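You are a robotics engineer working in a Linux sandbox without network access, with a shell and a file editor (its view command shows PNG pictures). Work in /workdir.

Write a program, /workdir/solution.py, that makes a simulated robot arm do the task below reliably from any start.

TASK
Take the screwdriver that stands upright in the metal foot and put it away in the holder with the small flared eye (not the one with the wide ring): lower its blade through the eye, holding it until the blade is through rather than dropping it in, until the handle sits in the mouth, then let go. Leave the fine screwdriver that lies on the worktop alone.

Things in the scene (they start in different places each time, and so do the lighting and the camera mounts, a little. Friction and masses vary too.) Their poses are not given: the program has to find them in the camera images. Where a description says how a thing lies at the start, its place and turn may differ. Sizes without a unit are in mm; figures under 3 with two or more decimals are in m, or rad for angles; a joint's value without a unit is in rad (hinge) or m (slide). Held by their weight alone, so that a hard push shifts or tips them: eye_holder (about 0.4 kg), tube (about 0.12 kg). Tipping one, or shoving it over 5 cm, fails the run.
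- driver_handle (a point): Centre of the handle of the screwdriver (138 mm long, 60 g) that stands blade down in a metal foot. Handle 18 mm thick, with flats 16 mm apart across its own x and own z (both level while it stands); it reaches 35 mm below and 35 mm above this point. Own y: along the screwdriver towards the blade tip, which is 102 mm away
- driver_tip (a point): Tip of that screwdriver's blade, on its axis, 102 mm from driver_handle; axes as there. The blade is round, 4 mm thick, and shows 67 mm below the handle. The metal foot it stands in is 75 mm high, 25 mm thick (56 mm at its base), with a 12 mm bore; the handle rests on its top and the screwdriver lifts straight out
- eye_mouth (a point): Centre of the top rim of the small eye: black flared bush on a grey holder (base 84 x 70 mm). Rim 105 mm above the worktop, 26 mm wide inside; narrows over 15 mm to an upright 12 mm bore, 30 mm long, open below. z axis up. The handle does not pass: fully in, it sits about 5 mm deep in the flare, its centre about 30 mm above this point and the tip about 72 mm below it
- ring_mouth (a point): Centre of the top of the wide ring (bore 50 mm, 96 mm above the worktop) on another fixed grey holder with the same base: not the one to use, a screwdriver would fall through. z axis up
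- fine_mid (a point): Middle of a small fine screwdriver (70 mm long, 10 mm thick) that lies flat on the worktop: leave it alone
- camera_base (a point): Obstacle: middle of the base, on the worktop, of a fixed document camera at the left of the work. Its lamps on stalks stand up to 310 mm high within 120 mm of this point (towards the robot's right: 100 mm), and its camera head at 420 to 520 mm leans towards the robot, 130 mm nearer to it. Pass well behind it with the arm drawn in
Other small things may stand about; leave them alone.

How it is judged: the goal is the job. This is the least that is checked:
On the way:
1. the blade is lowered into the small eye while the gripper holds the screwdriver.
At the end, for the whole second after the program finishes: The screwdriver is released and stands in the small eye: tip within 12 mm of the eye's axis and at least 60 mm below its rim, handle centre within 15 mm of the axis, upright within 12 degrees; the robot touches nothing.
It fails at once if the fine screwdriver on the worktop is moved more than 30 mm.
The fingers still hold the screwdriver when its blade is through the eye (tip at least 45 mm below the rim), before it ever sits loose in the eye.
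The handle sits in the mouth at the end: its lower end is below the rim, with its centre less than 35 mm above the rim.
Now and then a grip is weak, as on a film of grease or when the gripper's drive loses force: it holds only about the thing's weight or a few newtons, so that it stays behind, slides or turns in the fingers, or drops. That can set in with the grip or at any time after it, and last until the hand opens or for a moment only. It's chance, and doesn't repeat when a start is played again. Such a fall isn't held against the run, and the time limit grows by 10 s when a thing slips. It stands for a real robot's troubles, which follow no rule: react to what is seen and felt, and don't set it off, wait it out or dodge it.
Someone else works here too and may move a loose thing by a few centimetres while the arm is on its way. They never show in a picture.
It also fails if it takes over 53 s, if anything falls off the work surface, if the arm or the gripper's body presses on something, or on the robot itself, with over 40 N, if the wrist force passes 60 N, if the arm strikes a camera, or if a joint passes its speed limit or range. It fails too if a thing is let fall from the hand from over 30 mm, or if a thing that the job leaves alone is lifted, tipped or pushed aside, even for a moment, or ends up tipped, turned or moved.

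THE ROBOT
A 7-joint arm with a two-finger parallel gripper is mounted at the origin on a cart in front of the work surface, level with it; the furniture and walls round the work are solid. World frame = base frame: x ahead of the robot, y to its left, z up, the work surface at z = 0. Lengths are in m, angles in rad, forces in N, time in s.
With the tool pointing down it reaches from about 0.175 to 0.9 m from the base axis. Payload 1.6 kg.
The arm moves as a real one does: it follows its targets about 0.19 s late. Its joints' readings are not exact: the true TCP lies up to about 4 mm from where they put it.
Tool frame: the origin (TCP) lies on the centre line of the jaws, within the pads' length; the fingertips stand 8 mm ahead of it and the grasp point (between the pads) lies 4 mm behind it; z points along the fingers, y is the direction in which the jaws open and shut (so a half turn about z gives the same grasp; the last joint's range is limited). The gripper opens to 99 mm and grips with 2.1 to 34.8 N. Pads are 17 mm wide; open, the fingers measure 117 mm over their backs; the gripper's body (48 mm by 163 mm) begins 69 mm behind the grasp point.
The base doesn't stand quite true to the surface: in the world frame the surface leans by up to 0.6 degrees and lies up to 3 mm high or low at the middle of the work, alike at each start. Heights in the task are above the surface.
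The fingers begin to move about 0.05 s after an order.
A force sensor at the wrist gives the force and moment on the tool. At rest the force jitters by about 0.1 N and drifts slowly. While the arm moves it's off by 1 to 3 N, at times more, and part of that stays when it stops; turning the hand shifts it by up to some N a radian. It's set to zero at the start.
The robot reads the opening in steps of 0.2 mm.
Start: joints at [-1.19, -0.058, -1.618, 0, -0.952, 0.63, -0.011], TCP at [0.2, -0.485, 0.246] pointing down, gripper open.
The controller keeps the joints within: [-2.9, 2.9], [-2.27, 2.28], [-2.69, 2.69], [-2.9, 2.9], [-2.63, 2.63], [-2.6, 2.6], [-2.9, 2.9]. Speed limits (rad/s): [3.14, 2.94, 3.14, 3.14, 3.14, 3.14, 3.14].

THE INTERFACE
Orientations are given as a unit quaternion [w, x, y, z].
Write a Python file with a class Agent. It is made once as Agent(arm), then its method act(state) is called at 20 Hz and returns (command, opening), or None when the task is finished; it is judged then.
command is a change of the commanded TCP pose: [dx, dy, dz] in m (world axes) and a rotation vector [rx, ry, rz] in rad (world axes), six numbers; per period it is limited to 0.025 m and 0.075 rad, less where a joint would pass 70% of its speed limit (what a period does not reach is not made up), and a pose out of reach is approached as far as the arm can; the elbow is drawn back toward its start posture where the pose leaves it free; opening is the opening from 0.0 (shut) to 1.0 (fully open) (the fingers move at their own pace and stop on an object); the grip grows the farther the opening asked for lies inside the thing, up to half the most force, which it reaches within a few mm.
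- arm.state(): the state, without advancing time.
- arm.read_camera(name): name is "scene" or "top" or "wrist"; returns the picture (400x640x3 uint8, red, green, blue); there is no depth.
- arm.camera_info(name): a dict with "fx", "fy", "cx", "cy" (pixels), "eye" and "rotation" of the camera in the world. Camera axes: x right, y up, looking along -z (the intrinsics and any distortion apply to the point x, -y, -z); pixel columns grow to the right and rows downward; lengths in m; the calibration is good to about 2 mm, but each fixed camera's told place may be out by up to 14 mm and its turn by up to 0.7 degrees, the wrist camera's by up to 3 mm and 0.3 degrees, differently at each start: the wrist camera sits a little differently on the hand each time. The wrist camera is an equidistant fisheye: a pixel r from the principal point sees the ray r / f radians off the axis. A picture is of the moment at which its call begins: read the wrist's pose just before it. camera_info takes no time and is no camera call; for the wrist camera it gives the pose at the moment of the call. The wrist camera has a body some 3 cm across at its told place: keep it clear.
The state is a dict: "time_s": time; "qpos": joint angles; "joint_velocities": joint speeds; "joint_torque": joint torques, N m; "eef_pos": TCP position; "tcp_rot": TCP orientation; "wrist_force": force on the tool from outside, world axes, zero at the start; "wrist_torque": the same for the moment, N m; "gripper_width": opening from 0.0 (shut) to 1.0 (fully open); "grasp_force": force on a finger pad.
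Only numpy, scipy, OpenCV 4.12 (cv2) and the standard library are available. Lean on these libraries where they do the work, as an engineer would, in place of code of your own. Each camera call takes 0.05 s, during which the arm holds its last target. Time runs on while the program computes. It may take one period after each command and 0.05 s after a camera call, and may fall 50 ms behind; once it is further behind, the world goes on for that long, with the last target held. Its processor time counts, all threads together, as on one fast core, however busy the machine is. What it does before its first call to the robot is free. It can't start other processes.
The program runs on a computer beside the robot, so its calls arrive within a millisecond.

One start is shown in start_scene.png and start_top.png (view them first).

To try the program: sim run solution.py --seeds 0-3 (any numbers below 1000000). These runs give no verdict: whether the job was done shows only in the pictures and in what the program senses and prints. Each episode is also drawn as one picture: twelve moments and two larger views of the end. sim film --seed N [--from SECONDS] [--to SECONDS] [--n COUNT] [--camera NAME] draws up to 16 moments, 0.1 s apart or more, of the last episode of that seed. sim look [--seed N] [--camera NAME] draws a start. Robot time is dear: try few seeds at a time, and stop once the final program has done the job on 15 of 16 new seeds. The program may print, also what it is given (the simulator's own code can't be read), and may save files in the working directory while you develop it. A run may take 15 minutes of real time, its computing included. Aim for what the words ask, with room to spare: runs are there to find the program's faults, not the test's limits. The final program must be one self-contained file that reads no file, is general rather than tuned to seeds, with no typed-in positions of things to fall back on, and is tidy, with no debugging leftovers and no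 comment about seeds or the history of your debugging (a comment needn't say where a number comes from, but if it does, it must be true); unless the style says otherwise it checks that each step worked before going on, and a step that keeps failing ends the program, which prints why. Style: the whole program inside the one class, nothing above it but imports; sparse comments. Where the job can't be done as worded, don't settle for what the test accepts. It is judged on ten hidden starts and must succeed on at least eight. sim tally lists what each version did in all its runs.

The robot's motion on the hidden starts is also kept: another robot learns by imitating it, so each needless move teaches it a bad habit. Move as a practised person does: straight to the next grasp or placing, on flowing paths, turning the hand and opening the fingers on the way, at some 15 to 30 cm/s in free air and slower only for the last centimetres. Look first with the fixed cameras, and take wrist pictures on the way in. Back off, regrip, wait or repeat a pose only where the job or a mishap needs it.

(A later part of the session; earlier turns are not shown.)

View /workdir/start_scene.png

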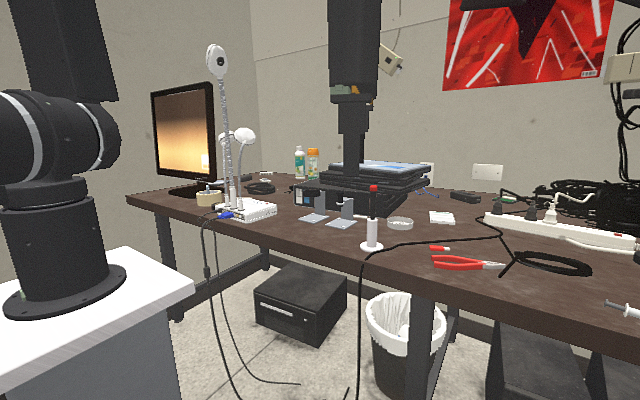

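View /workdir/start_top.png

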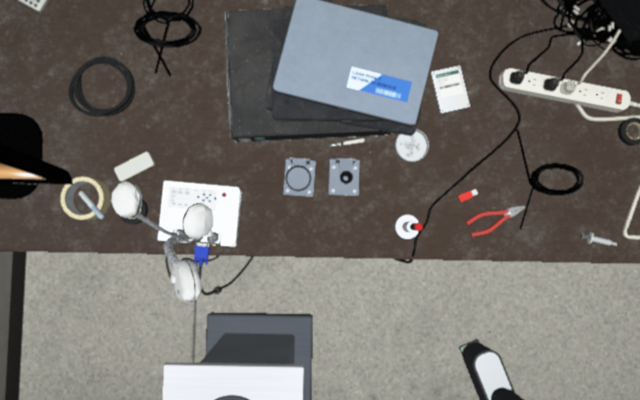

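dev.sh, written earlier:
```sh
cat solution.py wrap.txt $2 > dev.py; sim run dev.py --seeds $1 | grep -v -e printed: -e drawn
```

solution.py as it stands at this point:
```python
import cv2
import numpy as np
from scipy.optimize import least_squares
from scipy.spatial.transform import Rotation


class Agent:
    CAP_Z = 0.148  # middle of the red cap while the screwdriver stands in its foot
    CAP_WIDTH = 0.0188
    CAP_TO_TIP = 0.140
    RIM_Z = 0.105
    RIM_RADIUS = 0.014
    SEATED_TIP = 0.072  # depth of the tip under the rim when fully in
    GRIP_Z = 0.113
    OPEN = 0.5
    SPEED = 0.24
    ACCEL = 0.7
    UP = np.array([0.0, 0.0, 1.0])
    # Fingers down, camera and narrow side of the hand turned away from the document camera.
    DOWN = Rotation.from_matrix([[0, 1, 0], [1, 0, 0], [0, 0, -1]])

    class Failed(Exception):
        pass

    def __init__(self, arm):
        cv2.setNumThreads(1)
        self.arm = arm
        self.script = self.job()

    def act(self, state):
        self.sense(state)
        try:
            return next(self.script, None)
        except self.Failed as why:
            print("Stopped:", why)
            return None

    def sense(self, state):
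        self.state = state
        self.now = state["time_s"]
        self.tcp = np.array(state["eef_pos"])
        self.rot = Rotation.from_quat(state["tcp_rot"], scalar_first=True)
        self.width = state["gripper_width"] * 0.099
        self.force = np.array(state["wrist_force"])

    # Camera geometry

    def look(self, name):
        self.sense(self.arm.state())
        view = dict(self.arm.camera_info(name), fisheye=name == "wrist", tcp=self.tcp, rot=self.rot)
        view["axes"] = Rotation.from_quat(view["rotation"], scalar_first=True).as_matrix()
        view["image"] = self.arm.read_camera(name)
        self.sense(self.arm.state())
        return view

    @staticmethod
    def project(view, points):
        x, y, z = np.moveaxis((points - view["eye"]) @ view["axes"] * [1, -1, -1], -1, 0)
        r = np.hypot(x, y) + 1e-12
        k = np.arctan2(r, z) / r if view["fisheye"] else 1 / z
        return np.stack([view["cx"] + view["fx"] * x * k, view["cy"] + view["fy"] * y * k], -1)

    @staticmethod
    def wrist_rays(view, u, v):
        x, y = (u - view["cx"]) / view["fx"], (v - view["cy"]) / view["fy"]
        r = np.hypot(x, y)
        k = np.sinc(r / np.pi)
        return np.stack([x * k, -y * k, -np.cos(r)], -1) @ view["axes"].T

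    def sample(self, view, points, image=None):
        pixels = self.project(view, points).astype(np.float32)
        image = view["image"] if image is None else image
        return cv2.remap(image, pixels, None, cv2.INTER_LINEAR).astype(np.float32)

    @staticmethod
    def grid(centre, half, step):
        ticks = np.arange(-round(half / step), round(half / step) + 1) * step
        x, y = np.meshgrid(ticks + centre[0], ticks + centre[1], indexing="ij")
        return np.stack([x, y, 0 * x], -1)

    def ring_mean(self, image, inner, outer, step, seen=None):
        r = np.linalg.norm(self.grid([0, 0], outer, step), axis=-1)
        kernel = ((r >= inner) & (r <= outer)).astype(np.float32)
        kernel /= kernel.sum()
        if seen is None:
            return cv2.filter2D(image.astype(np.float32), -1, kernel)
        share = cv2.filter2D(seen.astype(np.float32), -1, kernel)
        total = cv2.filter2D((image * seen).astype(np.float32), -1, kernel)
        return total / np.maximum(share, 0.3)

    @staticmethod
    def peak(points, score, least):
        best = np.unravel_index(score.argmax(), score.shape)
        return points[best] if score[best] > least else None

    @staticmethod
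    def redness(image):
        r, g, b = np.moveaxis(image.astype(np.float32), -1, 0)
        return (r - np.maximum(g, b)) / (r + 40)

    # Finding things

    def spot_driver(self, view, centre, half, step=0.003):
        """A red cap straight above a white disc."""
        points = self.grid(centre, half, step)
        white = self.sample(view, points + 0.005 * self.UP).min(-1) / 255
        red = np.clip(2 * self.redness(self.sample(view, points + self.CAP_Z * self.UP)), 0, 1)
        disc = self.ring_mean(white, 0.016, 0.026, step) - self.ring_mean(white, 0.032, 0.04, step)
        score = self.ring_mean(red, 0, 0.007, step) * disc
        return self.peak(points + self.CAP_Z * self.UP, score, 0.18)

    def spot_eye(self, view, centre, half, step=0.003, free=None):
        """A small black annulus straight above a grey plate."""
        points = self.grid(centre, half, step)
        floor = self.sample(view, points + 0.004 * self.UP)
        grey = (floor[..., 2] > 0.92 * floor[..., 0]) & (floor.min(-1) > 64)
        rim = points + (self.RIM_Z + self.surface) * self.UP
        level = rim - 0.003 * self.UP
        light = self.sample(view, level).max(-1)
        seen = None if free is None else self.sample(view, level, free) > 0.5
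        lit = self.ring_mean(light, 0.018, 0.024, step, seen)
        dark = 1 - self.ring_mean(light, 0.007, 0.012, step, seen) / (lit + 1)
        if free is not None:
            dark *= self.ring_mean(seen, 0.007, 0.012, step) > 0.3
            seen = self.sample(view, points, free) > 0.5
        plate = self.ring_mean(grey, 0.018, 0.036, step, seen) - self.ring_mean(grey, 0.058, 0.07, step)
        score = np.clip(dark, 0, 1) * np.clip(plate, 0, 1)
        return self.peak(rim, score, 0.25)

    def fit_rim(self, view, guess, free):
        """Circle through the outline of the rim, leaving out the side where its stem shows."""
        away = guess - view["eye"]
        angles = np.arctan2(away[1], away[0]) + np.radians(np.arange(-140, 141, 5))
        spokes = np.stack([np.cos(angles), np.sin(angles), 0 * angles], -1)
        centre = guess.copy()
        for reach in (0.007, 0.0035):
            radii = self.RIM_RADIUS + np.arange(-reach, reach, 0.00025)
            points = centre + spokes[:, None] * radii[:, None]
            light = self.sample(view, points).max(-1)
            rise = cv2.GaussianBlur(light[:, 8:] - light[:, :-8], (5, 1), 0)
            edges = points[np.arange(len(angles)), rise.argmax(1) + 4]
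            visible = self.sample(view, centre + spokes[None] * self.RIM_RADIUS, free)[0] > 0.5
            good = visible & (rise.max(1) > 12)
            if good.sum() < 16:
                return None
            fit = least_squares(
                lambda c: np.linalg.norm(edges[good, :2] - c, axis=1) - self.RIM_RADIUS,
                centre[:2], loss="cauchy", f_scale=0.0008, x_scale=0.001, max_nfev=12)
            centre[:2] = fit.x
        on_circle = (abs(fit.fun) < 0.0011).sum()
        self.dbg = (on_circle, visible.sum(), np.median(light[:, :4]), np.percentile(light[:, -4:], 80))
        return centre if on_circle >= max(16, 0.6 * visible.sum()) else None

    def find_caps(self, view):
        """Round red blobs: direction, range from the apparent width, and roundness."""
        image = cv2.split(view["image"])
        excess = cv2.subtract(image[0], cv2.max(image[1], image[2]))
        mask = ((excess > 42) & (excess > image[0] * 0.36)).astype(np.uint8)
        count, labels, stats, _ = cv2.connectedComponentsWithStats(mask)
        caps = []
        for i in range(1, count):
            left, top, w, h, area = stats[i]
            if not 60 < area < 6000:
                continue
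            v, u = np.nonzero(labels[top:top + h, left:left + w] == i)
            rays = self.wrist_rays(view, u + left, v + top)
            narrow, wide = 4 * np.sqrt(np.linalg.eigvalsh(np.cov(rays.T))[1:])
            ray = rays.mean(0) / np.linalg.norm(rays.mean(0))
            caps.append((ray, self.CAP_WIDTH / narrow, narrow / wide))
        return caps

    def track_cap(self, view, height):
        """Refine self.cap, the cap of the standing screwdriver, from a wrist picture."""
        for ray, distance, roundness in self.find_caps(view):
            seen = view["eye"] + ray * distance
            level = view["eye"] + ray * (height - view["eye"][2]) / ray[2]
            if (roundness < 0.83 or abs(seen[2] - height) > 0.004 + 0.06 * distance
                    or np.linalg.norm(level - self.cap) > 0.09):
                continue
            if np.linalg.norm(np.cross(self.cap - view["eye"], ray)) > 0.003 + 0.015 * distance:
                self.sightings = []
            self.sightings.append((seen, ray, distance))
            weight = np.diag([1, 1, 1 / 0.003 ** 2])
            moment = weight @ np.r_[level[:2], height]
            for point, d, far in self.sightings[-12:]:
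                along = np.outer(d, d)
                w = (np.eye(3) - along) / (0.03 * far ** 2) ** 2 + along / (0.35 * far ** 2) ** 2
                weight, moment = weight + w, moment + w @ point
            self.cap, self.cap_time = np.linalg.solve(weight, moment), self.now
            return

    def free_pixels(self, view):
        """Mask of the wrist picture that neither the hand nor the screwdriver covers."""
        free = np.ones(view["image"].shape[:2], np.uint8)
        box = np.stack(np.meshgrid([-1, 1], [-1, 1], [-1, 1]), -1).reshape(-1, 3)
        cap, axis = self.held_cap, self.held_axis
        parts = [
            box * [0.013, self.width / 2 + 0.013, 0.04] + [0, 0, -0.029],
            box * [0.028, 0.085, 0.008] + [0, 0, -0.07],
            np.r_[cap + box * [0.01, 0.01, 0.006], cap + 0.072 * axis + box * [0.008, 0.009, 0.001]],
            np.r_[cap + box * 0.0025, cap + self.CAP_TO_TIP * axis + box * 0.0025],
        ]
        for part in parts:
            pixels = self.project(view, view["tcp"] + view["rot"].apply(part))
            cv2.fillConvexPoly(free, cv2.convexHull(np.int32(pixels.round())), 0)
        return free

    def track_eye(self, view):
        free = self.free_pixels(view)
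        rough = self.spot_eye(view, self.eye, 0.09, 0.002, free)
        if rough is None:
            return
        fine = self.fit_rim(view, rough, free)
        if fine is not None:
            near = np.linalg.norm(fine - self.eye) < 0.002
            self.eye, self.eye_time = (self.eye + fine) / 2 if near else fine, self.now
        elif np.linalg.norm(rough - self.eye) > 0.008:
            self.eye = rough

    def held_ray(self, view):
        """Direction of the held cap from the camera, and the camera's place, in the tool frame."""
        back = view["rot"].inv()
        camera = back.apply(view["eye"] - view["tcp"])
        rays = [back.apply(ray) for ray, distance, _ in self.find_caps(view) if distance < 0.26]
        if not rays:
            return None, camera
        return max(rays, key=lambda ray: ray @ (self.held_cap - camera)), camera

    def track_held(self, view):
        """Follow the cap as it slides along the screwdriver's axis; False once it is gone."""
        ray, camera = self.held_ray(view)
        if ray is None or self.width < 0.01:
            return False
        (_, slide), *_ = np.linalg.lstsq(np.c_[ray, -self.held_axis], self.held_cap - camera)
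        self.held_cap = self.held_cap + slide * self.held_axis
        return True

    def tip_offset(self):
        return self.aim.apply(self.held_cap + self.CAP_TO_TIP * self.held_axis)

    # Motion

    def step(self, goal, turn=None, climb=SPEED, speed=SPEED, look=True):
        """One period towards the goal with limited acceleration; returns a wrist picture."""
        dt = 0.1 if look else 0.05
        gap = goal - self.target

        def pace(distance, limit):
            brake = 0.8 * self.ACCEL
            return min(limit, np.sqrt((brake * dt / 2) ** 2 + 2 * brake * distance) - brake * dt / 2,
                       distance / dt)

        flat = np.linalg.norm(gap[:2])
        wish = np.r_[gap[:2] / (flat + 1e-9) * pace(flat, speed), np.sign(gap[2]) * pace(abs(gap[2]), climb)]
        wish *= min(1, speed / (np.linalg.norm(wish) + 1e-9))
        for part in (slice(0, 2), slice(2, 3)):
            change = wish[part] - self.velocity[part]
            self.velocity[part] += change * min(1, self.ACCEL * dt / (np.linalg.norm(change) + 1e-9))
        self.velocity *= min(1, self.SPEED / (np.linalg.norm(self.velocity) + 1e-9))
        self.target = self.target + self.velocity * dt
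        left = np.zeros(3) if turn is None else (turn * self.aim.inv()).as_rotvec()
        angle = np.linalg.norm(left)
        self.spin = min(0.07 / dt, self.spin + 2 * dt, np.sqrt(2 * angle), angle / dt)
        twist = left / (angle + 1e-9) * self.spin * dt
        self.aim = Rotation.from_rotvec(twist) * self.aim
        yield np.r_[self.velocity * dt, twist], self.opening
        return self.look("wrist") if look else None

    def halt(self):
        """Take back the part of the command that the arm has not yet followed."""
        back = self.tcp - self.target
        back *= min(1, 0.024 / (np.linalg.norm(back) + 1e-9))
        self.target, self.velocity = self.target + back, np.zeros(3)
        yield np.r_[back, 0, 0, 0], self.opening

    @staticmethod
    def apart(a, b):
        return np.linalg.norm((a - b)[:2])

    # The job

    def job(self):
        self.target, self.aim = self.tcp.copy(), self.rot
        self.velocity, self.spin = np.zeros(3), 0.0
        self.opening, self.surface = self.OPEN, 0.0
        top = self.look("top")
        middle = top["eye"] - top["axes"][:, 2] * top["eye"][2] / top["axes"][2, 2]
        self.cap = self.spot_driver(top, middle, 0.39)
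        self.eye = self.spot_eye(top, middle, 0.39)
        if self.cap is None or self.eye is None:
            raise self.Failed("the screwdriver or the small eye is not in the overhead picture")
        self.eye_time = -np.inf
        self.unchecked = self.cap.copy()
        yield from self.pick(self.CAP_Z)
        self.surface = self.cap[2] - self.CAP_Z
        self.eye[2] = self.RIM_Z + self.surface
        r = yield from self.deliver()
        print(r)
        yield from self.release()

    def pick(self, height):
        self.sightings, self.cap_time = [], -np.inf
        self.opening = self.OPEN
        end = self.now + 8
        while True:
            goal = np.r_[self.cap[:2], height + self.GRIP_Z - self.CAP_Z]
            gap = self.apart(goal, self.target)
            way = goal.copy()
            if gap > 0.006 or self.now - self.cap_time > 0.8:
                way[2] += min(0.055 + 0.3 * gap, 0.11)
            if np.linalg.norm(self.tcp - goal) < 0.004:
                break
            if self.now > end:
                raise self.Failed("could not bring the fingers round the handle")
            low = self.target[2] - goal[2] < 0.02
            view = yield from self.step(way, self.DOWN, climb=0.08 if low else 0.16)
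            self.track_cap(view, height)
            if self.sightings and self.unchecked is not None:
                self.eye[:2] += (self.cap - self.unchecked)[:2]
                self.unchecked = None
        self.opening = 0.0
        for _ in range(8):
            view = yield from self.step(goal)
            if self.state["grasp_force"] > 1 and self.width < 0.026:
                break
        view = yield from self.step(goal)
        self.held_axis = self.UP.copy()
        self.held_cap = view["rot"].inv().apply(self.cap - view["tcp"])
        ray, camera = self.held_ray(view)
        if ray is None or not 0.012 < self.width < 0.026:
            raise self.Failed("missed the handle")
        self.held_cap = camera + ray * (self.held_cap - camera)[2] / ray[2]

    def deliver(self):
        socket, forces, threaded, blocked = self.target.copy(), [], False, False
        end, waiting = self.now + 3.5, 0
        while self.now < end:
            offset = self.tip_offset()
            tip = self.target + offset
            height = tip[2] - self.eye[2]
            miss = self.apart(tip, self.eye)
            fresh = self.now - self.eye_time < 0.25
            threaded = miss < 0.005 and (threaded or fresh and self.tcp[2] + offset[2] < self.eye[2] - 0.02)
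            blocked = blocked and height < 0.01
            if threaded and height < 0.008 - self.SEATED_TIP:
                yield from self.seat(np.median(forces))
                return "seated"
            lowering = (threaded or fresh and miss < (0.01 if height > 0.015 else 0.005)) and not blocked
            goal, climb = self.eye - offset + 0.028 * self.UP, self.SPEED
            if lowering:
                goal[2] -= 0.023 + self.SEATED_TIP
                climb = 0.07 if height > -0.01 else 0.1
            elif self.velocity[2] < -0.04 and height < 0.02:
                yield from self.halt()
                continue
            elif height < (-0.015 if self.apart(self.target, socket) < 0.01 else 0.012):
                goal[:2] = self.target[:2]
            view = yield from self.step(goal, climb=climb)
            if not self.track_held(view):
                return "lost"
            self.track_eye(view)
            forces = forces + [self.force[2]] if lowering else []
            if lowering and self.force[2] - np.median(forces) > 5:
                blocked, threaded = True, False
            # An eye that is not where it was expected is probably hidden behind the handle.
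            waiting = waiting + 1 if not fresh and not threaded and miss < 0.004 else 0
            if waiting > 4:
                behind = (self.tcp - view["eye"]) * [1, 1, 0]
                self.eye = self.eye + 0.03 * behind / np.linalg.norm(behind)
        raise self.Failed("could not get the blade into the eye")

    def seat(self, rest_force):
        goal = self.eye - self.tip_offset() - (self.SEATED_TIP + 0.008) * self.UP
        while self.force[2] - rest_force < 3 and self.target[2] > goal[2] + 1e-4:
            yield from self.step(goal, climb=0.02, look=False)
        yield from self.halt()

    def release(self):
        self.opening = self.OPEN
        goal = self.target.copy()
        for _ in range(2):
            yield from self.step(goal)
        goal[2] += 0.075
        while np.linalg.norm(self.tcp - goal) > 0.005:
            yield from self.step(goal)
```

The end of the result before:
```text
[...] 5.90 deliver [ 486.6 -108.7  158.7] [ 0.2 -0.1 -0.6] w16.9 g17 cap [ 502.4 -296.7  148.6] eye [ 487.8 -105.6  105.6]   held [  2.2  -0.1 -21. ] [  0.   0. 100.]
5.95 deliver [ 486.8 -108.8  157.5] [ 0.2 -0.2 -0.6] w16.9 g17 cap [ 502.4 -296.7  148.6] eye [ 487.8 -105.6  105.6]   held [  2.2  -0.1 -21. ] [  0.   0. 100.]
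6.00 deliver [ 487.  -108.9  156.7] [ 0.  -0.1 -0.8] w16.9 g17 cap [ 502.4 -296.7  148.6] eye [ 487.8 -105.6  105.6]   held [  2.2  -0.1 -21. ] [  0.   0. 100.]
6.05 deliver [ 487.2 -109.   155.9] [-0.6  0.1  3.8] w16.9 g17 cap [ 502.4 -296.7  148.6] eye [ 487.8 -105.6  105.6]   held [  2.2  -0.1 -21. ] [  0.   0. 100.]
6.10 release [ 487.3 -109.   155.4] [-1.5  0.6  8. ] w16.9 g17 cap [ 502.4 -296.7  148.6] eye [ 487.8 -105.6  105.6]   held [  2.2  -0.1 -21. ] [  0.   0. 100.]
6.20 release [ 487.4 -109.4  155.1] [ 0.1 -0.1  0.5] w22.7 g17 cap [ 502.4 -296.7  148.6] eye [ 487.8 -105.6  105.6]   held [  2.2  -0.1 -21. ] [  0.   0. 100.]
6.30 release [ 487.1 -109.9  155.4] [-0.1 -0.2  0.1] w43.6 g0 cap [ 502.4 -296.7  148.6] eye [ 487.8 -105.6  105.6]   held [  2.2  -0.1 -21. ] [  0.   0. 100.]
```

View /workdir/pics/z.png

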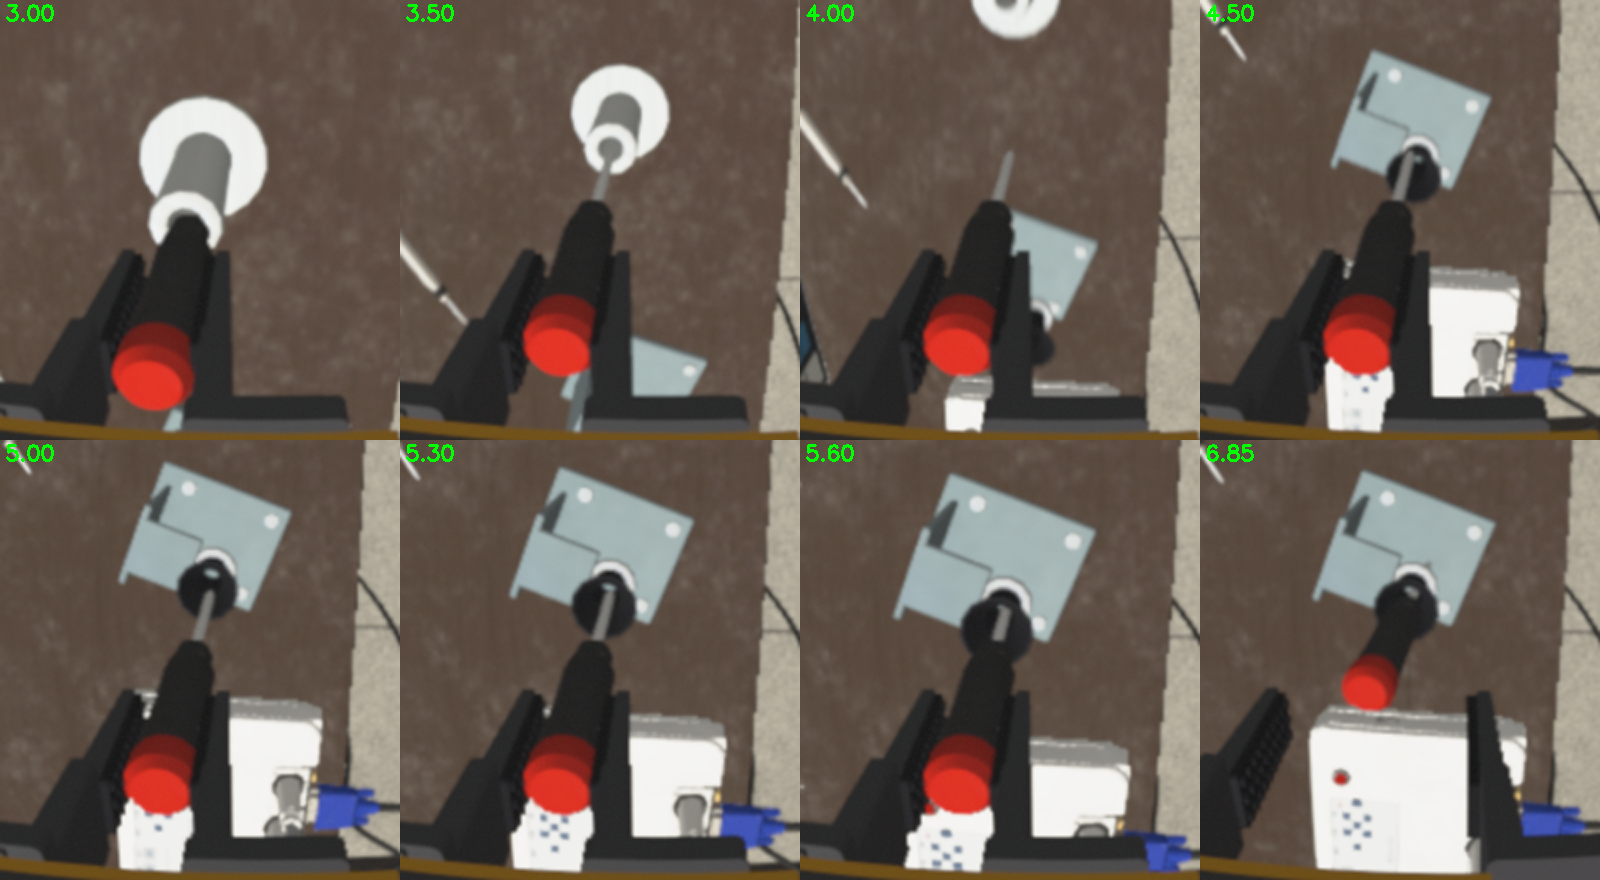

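```bash
cd /workdir; python3 - <<'E'
s=open('solution.py').read()
s=s.replace('''        self.dbg = (on_circle, visible.sum(), np.median(light[:, :4]), np.percentile(light[:, -4:], 80))
''','').replace("max(16, 0.6 * visible.sum())","max(20, 0.72 * visible.sum())").replace("good.sum() < 16","good.sum() < 20")
s=s.replace('''        if seen is None:
            return cv2.filter2D(image.astype(np.float32), -1, kernel)
        share = cv2.filter2D(seen.astype(np.float32), -1, kernel)
        total = cv2.filter2D((image * seen).astype(np.float32), -1, kernel)
        return total / np.maximum(share, 0.3)
''','''
        def blur(values):
            return cv2.filter2D(values.astype(np.float32), -1, kernel, borderType=cv2.BORDER_CONSTANT)

        return blur(image) if seen is None else blur(image * seen) / np.maximum(blur(seen), 0.3)
''')
s=s.replace('''        self.arm = arm
''','''        self.arm = arm
        self.opening = self.OPEN
        self.velocity, self.spin = np.zeros(3), 0.0
        self.surface = 0.0  # height of the worktop as the wrist camera sees it
        self.eye_time = self.cap_time = -np.inf
        self.through = False
''')
s=s.replace("    OPEN = 0.5\n","    FOOT_TOP = 0.075\n    OPEN = 0.5\n")
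a=s.index("    def track_eye");b=s.index("    def tip_offset")
s=s[:a]+'''    def track_eye(self, view):
        free = self.free_pixels(view)
        rough = self.spot_eye(view, self.eye, 0.08, 0.002, free)
        fine = None if rough is None else self.fit_rim(view, rough, free)
        if fine is not None:
            near = np.linalg.norm(fine - self.eye) < 0.002
            self.eye, self.eye_time = (self.eye + fine) / 2 if near else fine, self.now

    def held_ray(self, view):
        """Direction of the held cap from the camera, and the camera's place, in the tool frame."""
        back = view["rot"].inv()
        camera = back.apply(view["eye"] - view["tcp"])
        expected = self.unit(self.held_cap - camera)
        rays = [back.apply(ray) for ray, distance, _ in self.find_caps(view) if distance < 0.3]
        rays = [ray for ray in rays if ray @ expected > 0.96]
        return max(rays, key=lambda ray: ray @ expected, default=None), camera

    def track_held(self, view, blade_in_view=False):
        """Follow the screwdriver as it slides or turns between the pads; False once it is gone."""
        ray, camera = self.held_ray(view)
        if self.width < 0.01:
            return False
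        if ray is None:
            return True

        def cap_along(axis):
            (_, slide), *_ = np.linalg.lstsq(np.c_[ray, -axis], self.pivot - camera, rcond=None)
            return self.pivot + slide * axis

        if blade_in_view and np.linalg.norm(self.held_cap - self.gripped_cap) > 0.002:
            axes = np.c_[np.sin(self.TILTS), 0 * self.TILTS, np.cos(self.TILTS)]
            caps = np.array([cap_along(axis) for axis in axes])
            self.tilt_votes = 0.6 * self.tilt_votes + self.blade_scores(view, caps, axes)
            best, current = self.tilt_votes.argmax(), (axes @ self.held_axis).argmax()
            if self.tilt_votes[best] > self.tilt_votes[current] + 0.4:
                self.held_axis = axes[best]
        self.held_cap = cap_along(self.held_axis)
        return True

    def blade_scores(self, view, caps, axes):
        """For each pose in the hand, how well a thin ridge follows the blade and stops at its tip."""
        along = self.CAP_TO_TIP + np.r_[np.arange(-0.05, -0.003, 0.002), np.arange(0.004, 0.02, 0.002)]
        line = (caps[:, None] + axes[:, None] * along[:, None]) @ view["rot"].as_matrix().T + view["tcp"]
        scores = []
        for shift in (-0.001, 0, 0.001):
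            left, middle, right = (self.sample(view, line + view["rot"].apply([0, shift + y, 0]))
                                   for y in (-0.0045, 0, 0.0045))
            ridge = np.maximum(middle - np.maximum(left, right), np.minimum(left, right) - middle).max(-1)
            ridge = np.clip(ridge / 35, 0, 1)
            scores.append(ridge[:, along < self.CAP_TO_TIP].mean(1) - 0.5 * ridge[:, along > self.CAP_TO_TIP].mean(1))
        return np.max(scores, 0)

'''+s[b:]
s=s.replace("    UP = np","    TILTS = np.radians(np.arange(-25, 26))\n    UP = np")
a=s.index("    @staticmethod\n    def apart")
s=s[:a]+'''    @staticmethod
    def apart(a, b):
        return np.linalg.norm((a - b)[:2])

    @staticmethod
    def unit(vector):
        return vector / np.linalg.norm(vector)

    # The job

    def job(self):
        self.target, self.aim = self.tcp.copy(), self.rot
        self.survey()
        height = self.CAP_Z
        for attempt in range(6):
            if not (yield from self.pick(height)):
                continue
            if height == self.CAP_Z:
                self.surface = self.cap[2] - self.CAP_Z
                self.eye[2] = self.RIM_Z + self.surface
            outcome = yield from self.deliver()
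            if outcome == "put back":
                continue
            place = yield from self.let_go(0.075 if outcome == "seated" else 0)
            if place == "eye" and self.through:
                return
            if place is None:
                raise self.Failed("the screwdriver fell and stands neither in its foot nor in the eye")
            height = self.seated_cap()[2] if place == "eye" else self.CAP_Z
        raise self.Failed("the screwdriver keeps slipping from the fingers")

    def survey(self):
        for _ in range(3):
            top = self.look("top")
            middle = top["eye"] - top["axes"][:, 2] * top["eye"][2] / top["axes"][2, 2]
            self.cap = self.spot_driver(top, middle, 0.39)
            self.eye = self.spot_eye(top, middle, 0.39)
            if self.cap is not None and self.eye is not None:
                return
        raise self.Failed("the screwdriver or the small eye is not in the overhead picture")

    def pick(self, height):
        """Grip the handle from above, with its cap at the given height; False on a miss."""
        self.sightings, self.opening, self.through = [], self.OPEN, False
        end = self.now + 9
        while True:
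            goal = np.r_[self.cap[:2], height + self.GRIP_Z - self.CAP_Z]
            gap, above = self.apart(goal, self.target), self.target[2] - goal[2]
            fresh = self.now - self.cap_time < 0.25
            if fresh and np.linalg.norm(self.tcp - goal) < 0.004:
                break
            if self.now > end:
                raise self.Failed("could not bring the fingers round the handle")
            way = goal.copy()
            if gap > 0.006 or not fresh and self.width > 0.04:
                way[2] += min(0.058 + 0.3 * gap, 0.11) if gap > 0.006 else 0.13
                if above < 0.052:
                    way[:2] = self.target[:2]
                    if self.velocity[2] < -0.04:
                        yield from self.halt()
            view = yield from self.step(way, self.DOWN, climb=0.08 if way[2] < self.target[2] and above < 0.02 else 0.16)
            before, first = self.cap, np.isinf(self.cap_time)
            self.track_cap(view, height)
            if first:
                # The overhead camera misplaces both things alike.
                self.eye[:2] += (self.cap - before)[:2]
        self.opening = 0.0
        closed = False
        for _ in range(8):
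            view = yield from self.step(goal)
            if closed:
                break
            closed = self.width < 0.026
        self.held_axis, self.tilt_votes = self.UP, 0 * self.TILTS
        self.held_cap = view["rot"].inv().apply(self.cap - view["tcp"])
        ray, camera = self.held_ray(view)
        if ray is None or not 0.012 < self.width < 0.026:
            return False
        self.held_cap = self.gripped_cap = camera + ray * (self.held_cap - camera)[2] / ray[2]
        self.pivot = np.r_[self.held_cap[:2], -0.008]
        return True

    def deliver(self):
        """Lift, carry and thread in one movement, watching the eye and the grip all the way."""
        start = self.target.copy()
        stood = start[2] + self.tip_offset()[2]
        forces, threaded, must_rise, waiting = [], False, True, 0
        end = self.now + 14
        while self.now < end:
            offset = self.tip_offset()
            tip = self.target + offset
            height, depth = tip[2] - self.eye[2], self.eye[2] - self.tcp[2] - offset[2]
            miss, at_start = self.apart(tip, self.eye), self.apart(self.target, start) < 0.002
            fresh = self.now - self.eye_time < 0.25
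            weak = self.state["grasp_force"] < 8 or self.held_cap[2] - self.gripped_cap[2] > 0.006
            if weak and must_rise and at_start and self.tcp[2] + offset[2] < stood + 0.035:
                yield from self.put_back(stood)
                return "put back"
            must_rise = must_rise and height < 0.01
            threaded = not must_rise and miss < 0.005 and (threaded or fresh and depth > 0.03)
            self.through = threaded and depth > 0.047
            if self.through and height < 0.008 - self.SEATED_TIP:
                yield from self.seat(np.median(forces) if forces else self.force[2])
                return "seated"
            lowering = threaded or not must_rise and fresh and miss < (0.01 if height > 0.015 else 0.005)
            goal, climb = self.eye - offset, self.SPEED
            if lowering:
                goal[2] -= self.SEATED_TIP - 0.005
                climb = 0.07 if height > -0.01 else 0.1
            else:
                # From higher up, the handle no longer hides an eye that was moved behind it.
                waiting = 0 if fresh else waiting + (miss < 0.004)
                goal[2] += 0.028 if waiting < 4 else 0.1
                if self.velocity[2] < -0.04 and height < 0.02:
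                    yield from self.halt()
                leaving_foot = self.apart(self.target, start) < 0.02 < miss
                if tip[2] < (self.FOOT_TOP + 0.015 if leaving_foot else self.eye[2] + 0.01):
                    goal[:2] = self.target[:2]
            upright = Rotation.align_vectors(-self.UP, self.DOWN.apply(self.held_axis))[0] * self.DOWN
            view = yield from self.step(goal, upright, climb)
            if not self.track_held(view, depth < 0):
                return "lost"
            self.track_eye(view)
            forces = forces + [self.force[2]] if lowering else []
            must_rise = must_rise or lowering and self.force[2] - np.median(forces) > 5
        raise self.Failed("could not get the blade into the eye")

    def put_back(self, tip_height):
        """Stand a slipping screwdriver back where it was, ready for a new grip."""
        yield from self.halt()
        for _ in range(15):
            goal = np.r_[self.target[:2], tip_height + 0.002 - self.tip_offset()[2]]
            if self.tcp[2] < goal[2] + 0.003 and self.target[2] < goal[2] + 0.003:
                break
            if not self.track_held((yield from self.step(goal, climb=0.08))):
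                break
        self.opening = self.OPEN
        for _ in range(2):
            yield from self.step(self.target)

    def seat(self, rest_force):
        goal = self.eye - self.tip_offset() - (self.SEATED_TIP + 0.008) * self.UP
        while self.force[2] - rest_force < 3 and self.target[2] > goal[2] + 1e-4:
            yield from self.step(goal, climb=0.02, look=False)

    def seated_cap(self):
        return self.eye + (self.CAP_TO_TIP - self.SEATED_TIP) * self.UP

    def let_go(self, rise):
        """Open, withdraw, and report where the screwdriver stands: "eye", "foot" or None."""
        self.opening = self.OPEN
        yield from self.halt()
        for _ in range(2):
            yield from self.step(self.target)
        goal = self.target + rise * self.UP
        places = {"eye": self.seated_cap(), "foot": self.cap}
        for _ in range(18):
            view = yield from self.step(goal)
            if np.linalg.norm(self.tcp - goal) > 0.008:
                continue
            for name, place in places.items():
                self.cap, self.sightings = place, []
                self.track_cap(view, place[2])
                if self.sightings and self.apart(self.cap, place) < 0.02:
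                    return name
        return None
'''
s=s.replace("for attempt in range(6)","for _ in range(6)")
open('solution.py','w').write(s)
E
cat > t7.py <<'E'
import glob,numpy as np,solution,ld,time
np.set_printoptions(precision=1,suppress=True,linewidth=250)
A=solution.Agent(None)
for f in sorted(glob.glob('old/e*')):
    L,F=ld.load(f);out=[];first=1;raw=[]
    for v in F:
        l=min(L,key=lambda l:abs(l['now']-v['t']-.05))
        if l['ph'] not in('carry','insert','deliver'): continue
        if first: A.held_cap,A.held_axis,A.width=l['held_cap'],l['held_axis'],l['width'];A.gripped_cap=A.held_cap+.01;A.pivot=np.r_[A.held_cap[:2],-.008];A.tilt_votes=0*A.TILTS;first=0
        if v['tcp'][2]-l['held_cap'][2]-.14<.105: continue
        t=time.time();A.track_held(v,True);t=time.time()-t
        out.append(int(round(np.degrees(A.held_axis[0]))));raw.append(int(A.tilt_votes.argmax()-25))
    print(f,out,raw,A.tilt_votes.max().round(2),round(t,3))
E
python3 t7.py
```

```text
old/e18042333.pkl [0, 0, 0, 0, 0, 0, 0, 0, 0, 0] [3, 0, 0, 0, 0, -1, -1, -1, -1, -1] 2.3 0.003
old/e18045940.pkl [0, 0, 0, 0, 0, 0, 0, 0, 0, 0, 0, 0, 0, 0, 0, 0, 0, 0, 0, 0, 0] [0, -1, 0, -1, -1, -1, -1, -1, -1, -1, -1, -1, -1, 0, 0, 0, -1, -1, -1, -1, 0] 2.36 0.003
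old/e18055574.pkl [0, 0, 0, 0, 0, 0, 0, 0, 0, 0, 0, 0, 0, 0, 0, 0, 0, 0] [0, 0, -1, -1, 0, 5, 3, 1, 0, 0, -1, -1, -1, -1, -1, -1, -1, -1] 2.42 0.003
old/e18187417.pkl [0, 0, 0, 0, 0, 0, 0, 0, 0, 0] [3, 3, 3, 3, 0, -1, -1, -1, -1, -1] 2.34 0.004
old/e18190903.pkl [0, 0, 0, 0, 0, 0, 0, 0, 0, 0, 0, 0, 0] [-1, -3, 3, 4, -1, -1, -1, -1, -1, -1, -1, -1, 0] 2.24 0.004
old/e18194262.pkl [0, 3, 3, 3, -2, -2, -2, -2, -2, -2, -2, -2, -2, -2, -2, -2, -2, -2, -2, -2] [2, 3, -3, -3, -2, -2, -1, -1, -1, -1, -1, -1, -2, -2, -2, -1, -2, -1, -1, -1] 2.05 0.004
old/e18220894.pkl [0, 0, 0, 0, 0, 0, 0, 0, 0, 0, 0, 0, 0, 0, 0, 0, 0, 0, 0, 0, 0, 0, 0, 0] [0, -1, -1, -1, -1, -1, -1, -1, -1, 0, 0, -1, -1, -1, -1, 0, 1, 0, 0, -1, -1, -1, -1, 0] 2.11 0.004
old/e18221402.pkl [] [] 0.0 0.004
old/e18249945.pkl [0, 0, 0, 0, 0, 0, 0, 0, 0, 0, 0, 0, 0, 0, 0] [-1, -1, -1, -1, -1, -1, -1, -1, -1, -1, -1, -1, -1, -1, -1] 2.11 0.004
old/e18261132.pkl [0, 0, 0, 0, 0, 0, 0, 0, 0, 0, 0, 0, 0, 0, 0, 0, 0, 0] [3, -3, 4, -1, -1, -1, -1, -1, -1, -1, -1, -1, -2, -2, -2, -2, -1, 0] 2.36 0.004
old/e18280131.pkl [0, 0, 0, 0, 0, 0, 0, 0, 0, 0, 0, 0] [3, 3, 3, 3, 2, -1, -1, -1, -1, -1, -1, -1] 2.36 0.004
```

```bash
cd /workdir; rm -r d/*; sed -i 's/climb = 0.07 if height > -0.01 else 0.1/climb = 0.16 if height > 0.04 else 0.07 if height > -0.01 else 0.1/' solution.py
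python3 - <<'E'
s=open('wrap.txt').read()
s=s.replace("print(s.n,","print('lean %.1f z %.1f'%(s.apart(s.cap,s.eye)*1e3,(s.cap[2]-s.eye[2])*1e3),'weak',[round(float(l['now']),1) for l in s.L if l['ph']=='deliver' and l['gf']<12][:30:3],'slide %.0f'%((s.held_cap[2]-s.gripped_cap[2])*1e3),s.n,")
open('wrap.txt','w').write(s)
E
sh dev.sh 2; sh dev.sh 12; sh dev.sh 15-22
```

```text
seed 2: ran (9.58 s, 0.08 s of it while the program computed)
  peaks (forces smoothed over 0.04 s; joint_speed as a share of its limit): {'wrist_N': 5.12, 'joint_speed': 0.34}; upsets: ['eye_holder was moved 19 mm at 5.0 s']
    lean 2.6 z 68.0 weak [] slide -0 d/e8561931 pick@0.1 deliver@2.5 let_go@7.3 -@8.3
1 run
seed 12: ran (9.0 s, 0.05 s of it while the program computed)
  peaks (forces smoothed over 0.04 s; joint_speed as a share of its limit): {'wrist_N': 2.67, 'joint_speed': 0.34}
    lean 5.2 z 68.3 weak [] slide -0 d/e8607387 pick@0.1 deliver@3.3 let_go@6.8 -@7.7
1 run
seed 15: ran (8.31 s, 0.06 s of it while the program computed)
  peaks (forces smoothed over 0.04 s; joint_speed as a share of its limit): {'wrist_N': 8.01, 'joint_speed': 0.35}
    lean 7.2 z 67.9 weak [] slide 0 d/e8637472 pick@0.1 deliver@3.1 let_go@6.1 -@7.0
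seed 16: ran (8.6 s)
  peaks (forces smoothed over 0.04 s; joint_speed as a share of its limit): {'wrist_N': 1.69, 'joint_speed': 0.35}; upsets: ['eye_holder was moved 20 mm at 1.1 s']
    lean 2.5 z 67.8 weak [] slide 0 d/e8637435 pick@0.1 deliver@3.2 let_go@6.3 -@7.3
seed 17: ran (8.17 s, 0.07 s of it while the program computed)
  peaks (forces smoothed over 0.04 s; joint_speed as a share of its limit): {'wrist_N': 5.9, 'joint_speed': 0.35}
    lean 7.2 z 68.1 weak [] slide 0 d/e8637591 pick@0.1 deliver@3.2 let_go@5.9 -@6.9
seed 18: ran (9.45 s)
  peaks (forces smoothed over 0.04 s; joint_speed as a share of its limit): {'wrist_N': 4.23, 'joint_speed': 0.35}; upsets: ['eye_holder was moved 35 mm at 5.2 s']
    lean 6.4 z 68.0 weak [] slide 0 d/e8637649 pick@0.1 deliver@3.1 let_go@7.2 -@8.2
seed 19: ran (8.6 s, 0.05 s of it while the program computed)
  peaks (forces smoothed over 0.04 s; joint_speed as a share of its limit): {'wrist_N': 4.89, 'joint_speed': 0.35}
    lean 7.4 z 68.0 weak [] slide 0 d/e8670828 pick@0.1 deliver@3.5 let_go@6.3 -@7.3
seed 20: ran (8.51 s, 0.06 s of it while the program computed)
  peaks (forces smoothed over 0.04 s; joint_speed as a share of its limit): {'wrist_N': 6.49, 'joint_speed': 0.35}; upsets: ['eye_holder was moved 26 mm at 1.8 s']
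    lean 1.8 z 67.9 weak [] slide 1 d/e8672440 pick@0.1 deliver@3.0 let_go@6.3 -@7.2
seed 21: ran (7.91 s, 0.06 s of it while the program computed)
  peaks (forces smoothed over 0.04 s; joint_speed as a share of its limit): {'wrist_N': 4.12, 'joint_speed': 0.35}
    lean 7.1 z 68.1 weak [] slide -0 d/e8691056 pick@0.1 deliver@2.9 let_go@5.7 -@6.6
seed 22: ran (8.27 s, 0.07 s of it while the program computed)
  peaks (forces smoothed over 0.04 s; joint_speed as a share of its limit): {'wrist_N': 5.91, 'joint_speed': 0.35}
    lean 6.8 z 68.1 weak [] slide 0 d/e8700386 pick@0.1 deliver@3.0 let_go@6.0 -@7.0
8 run
```

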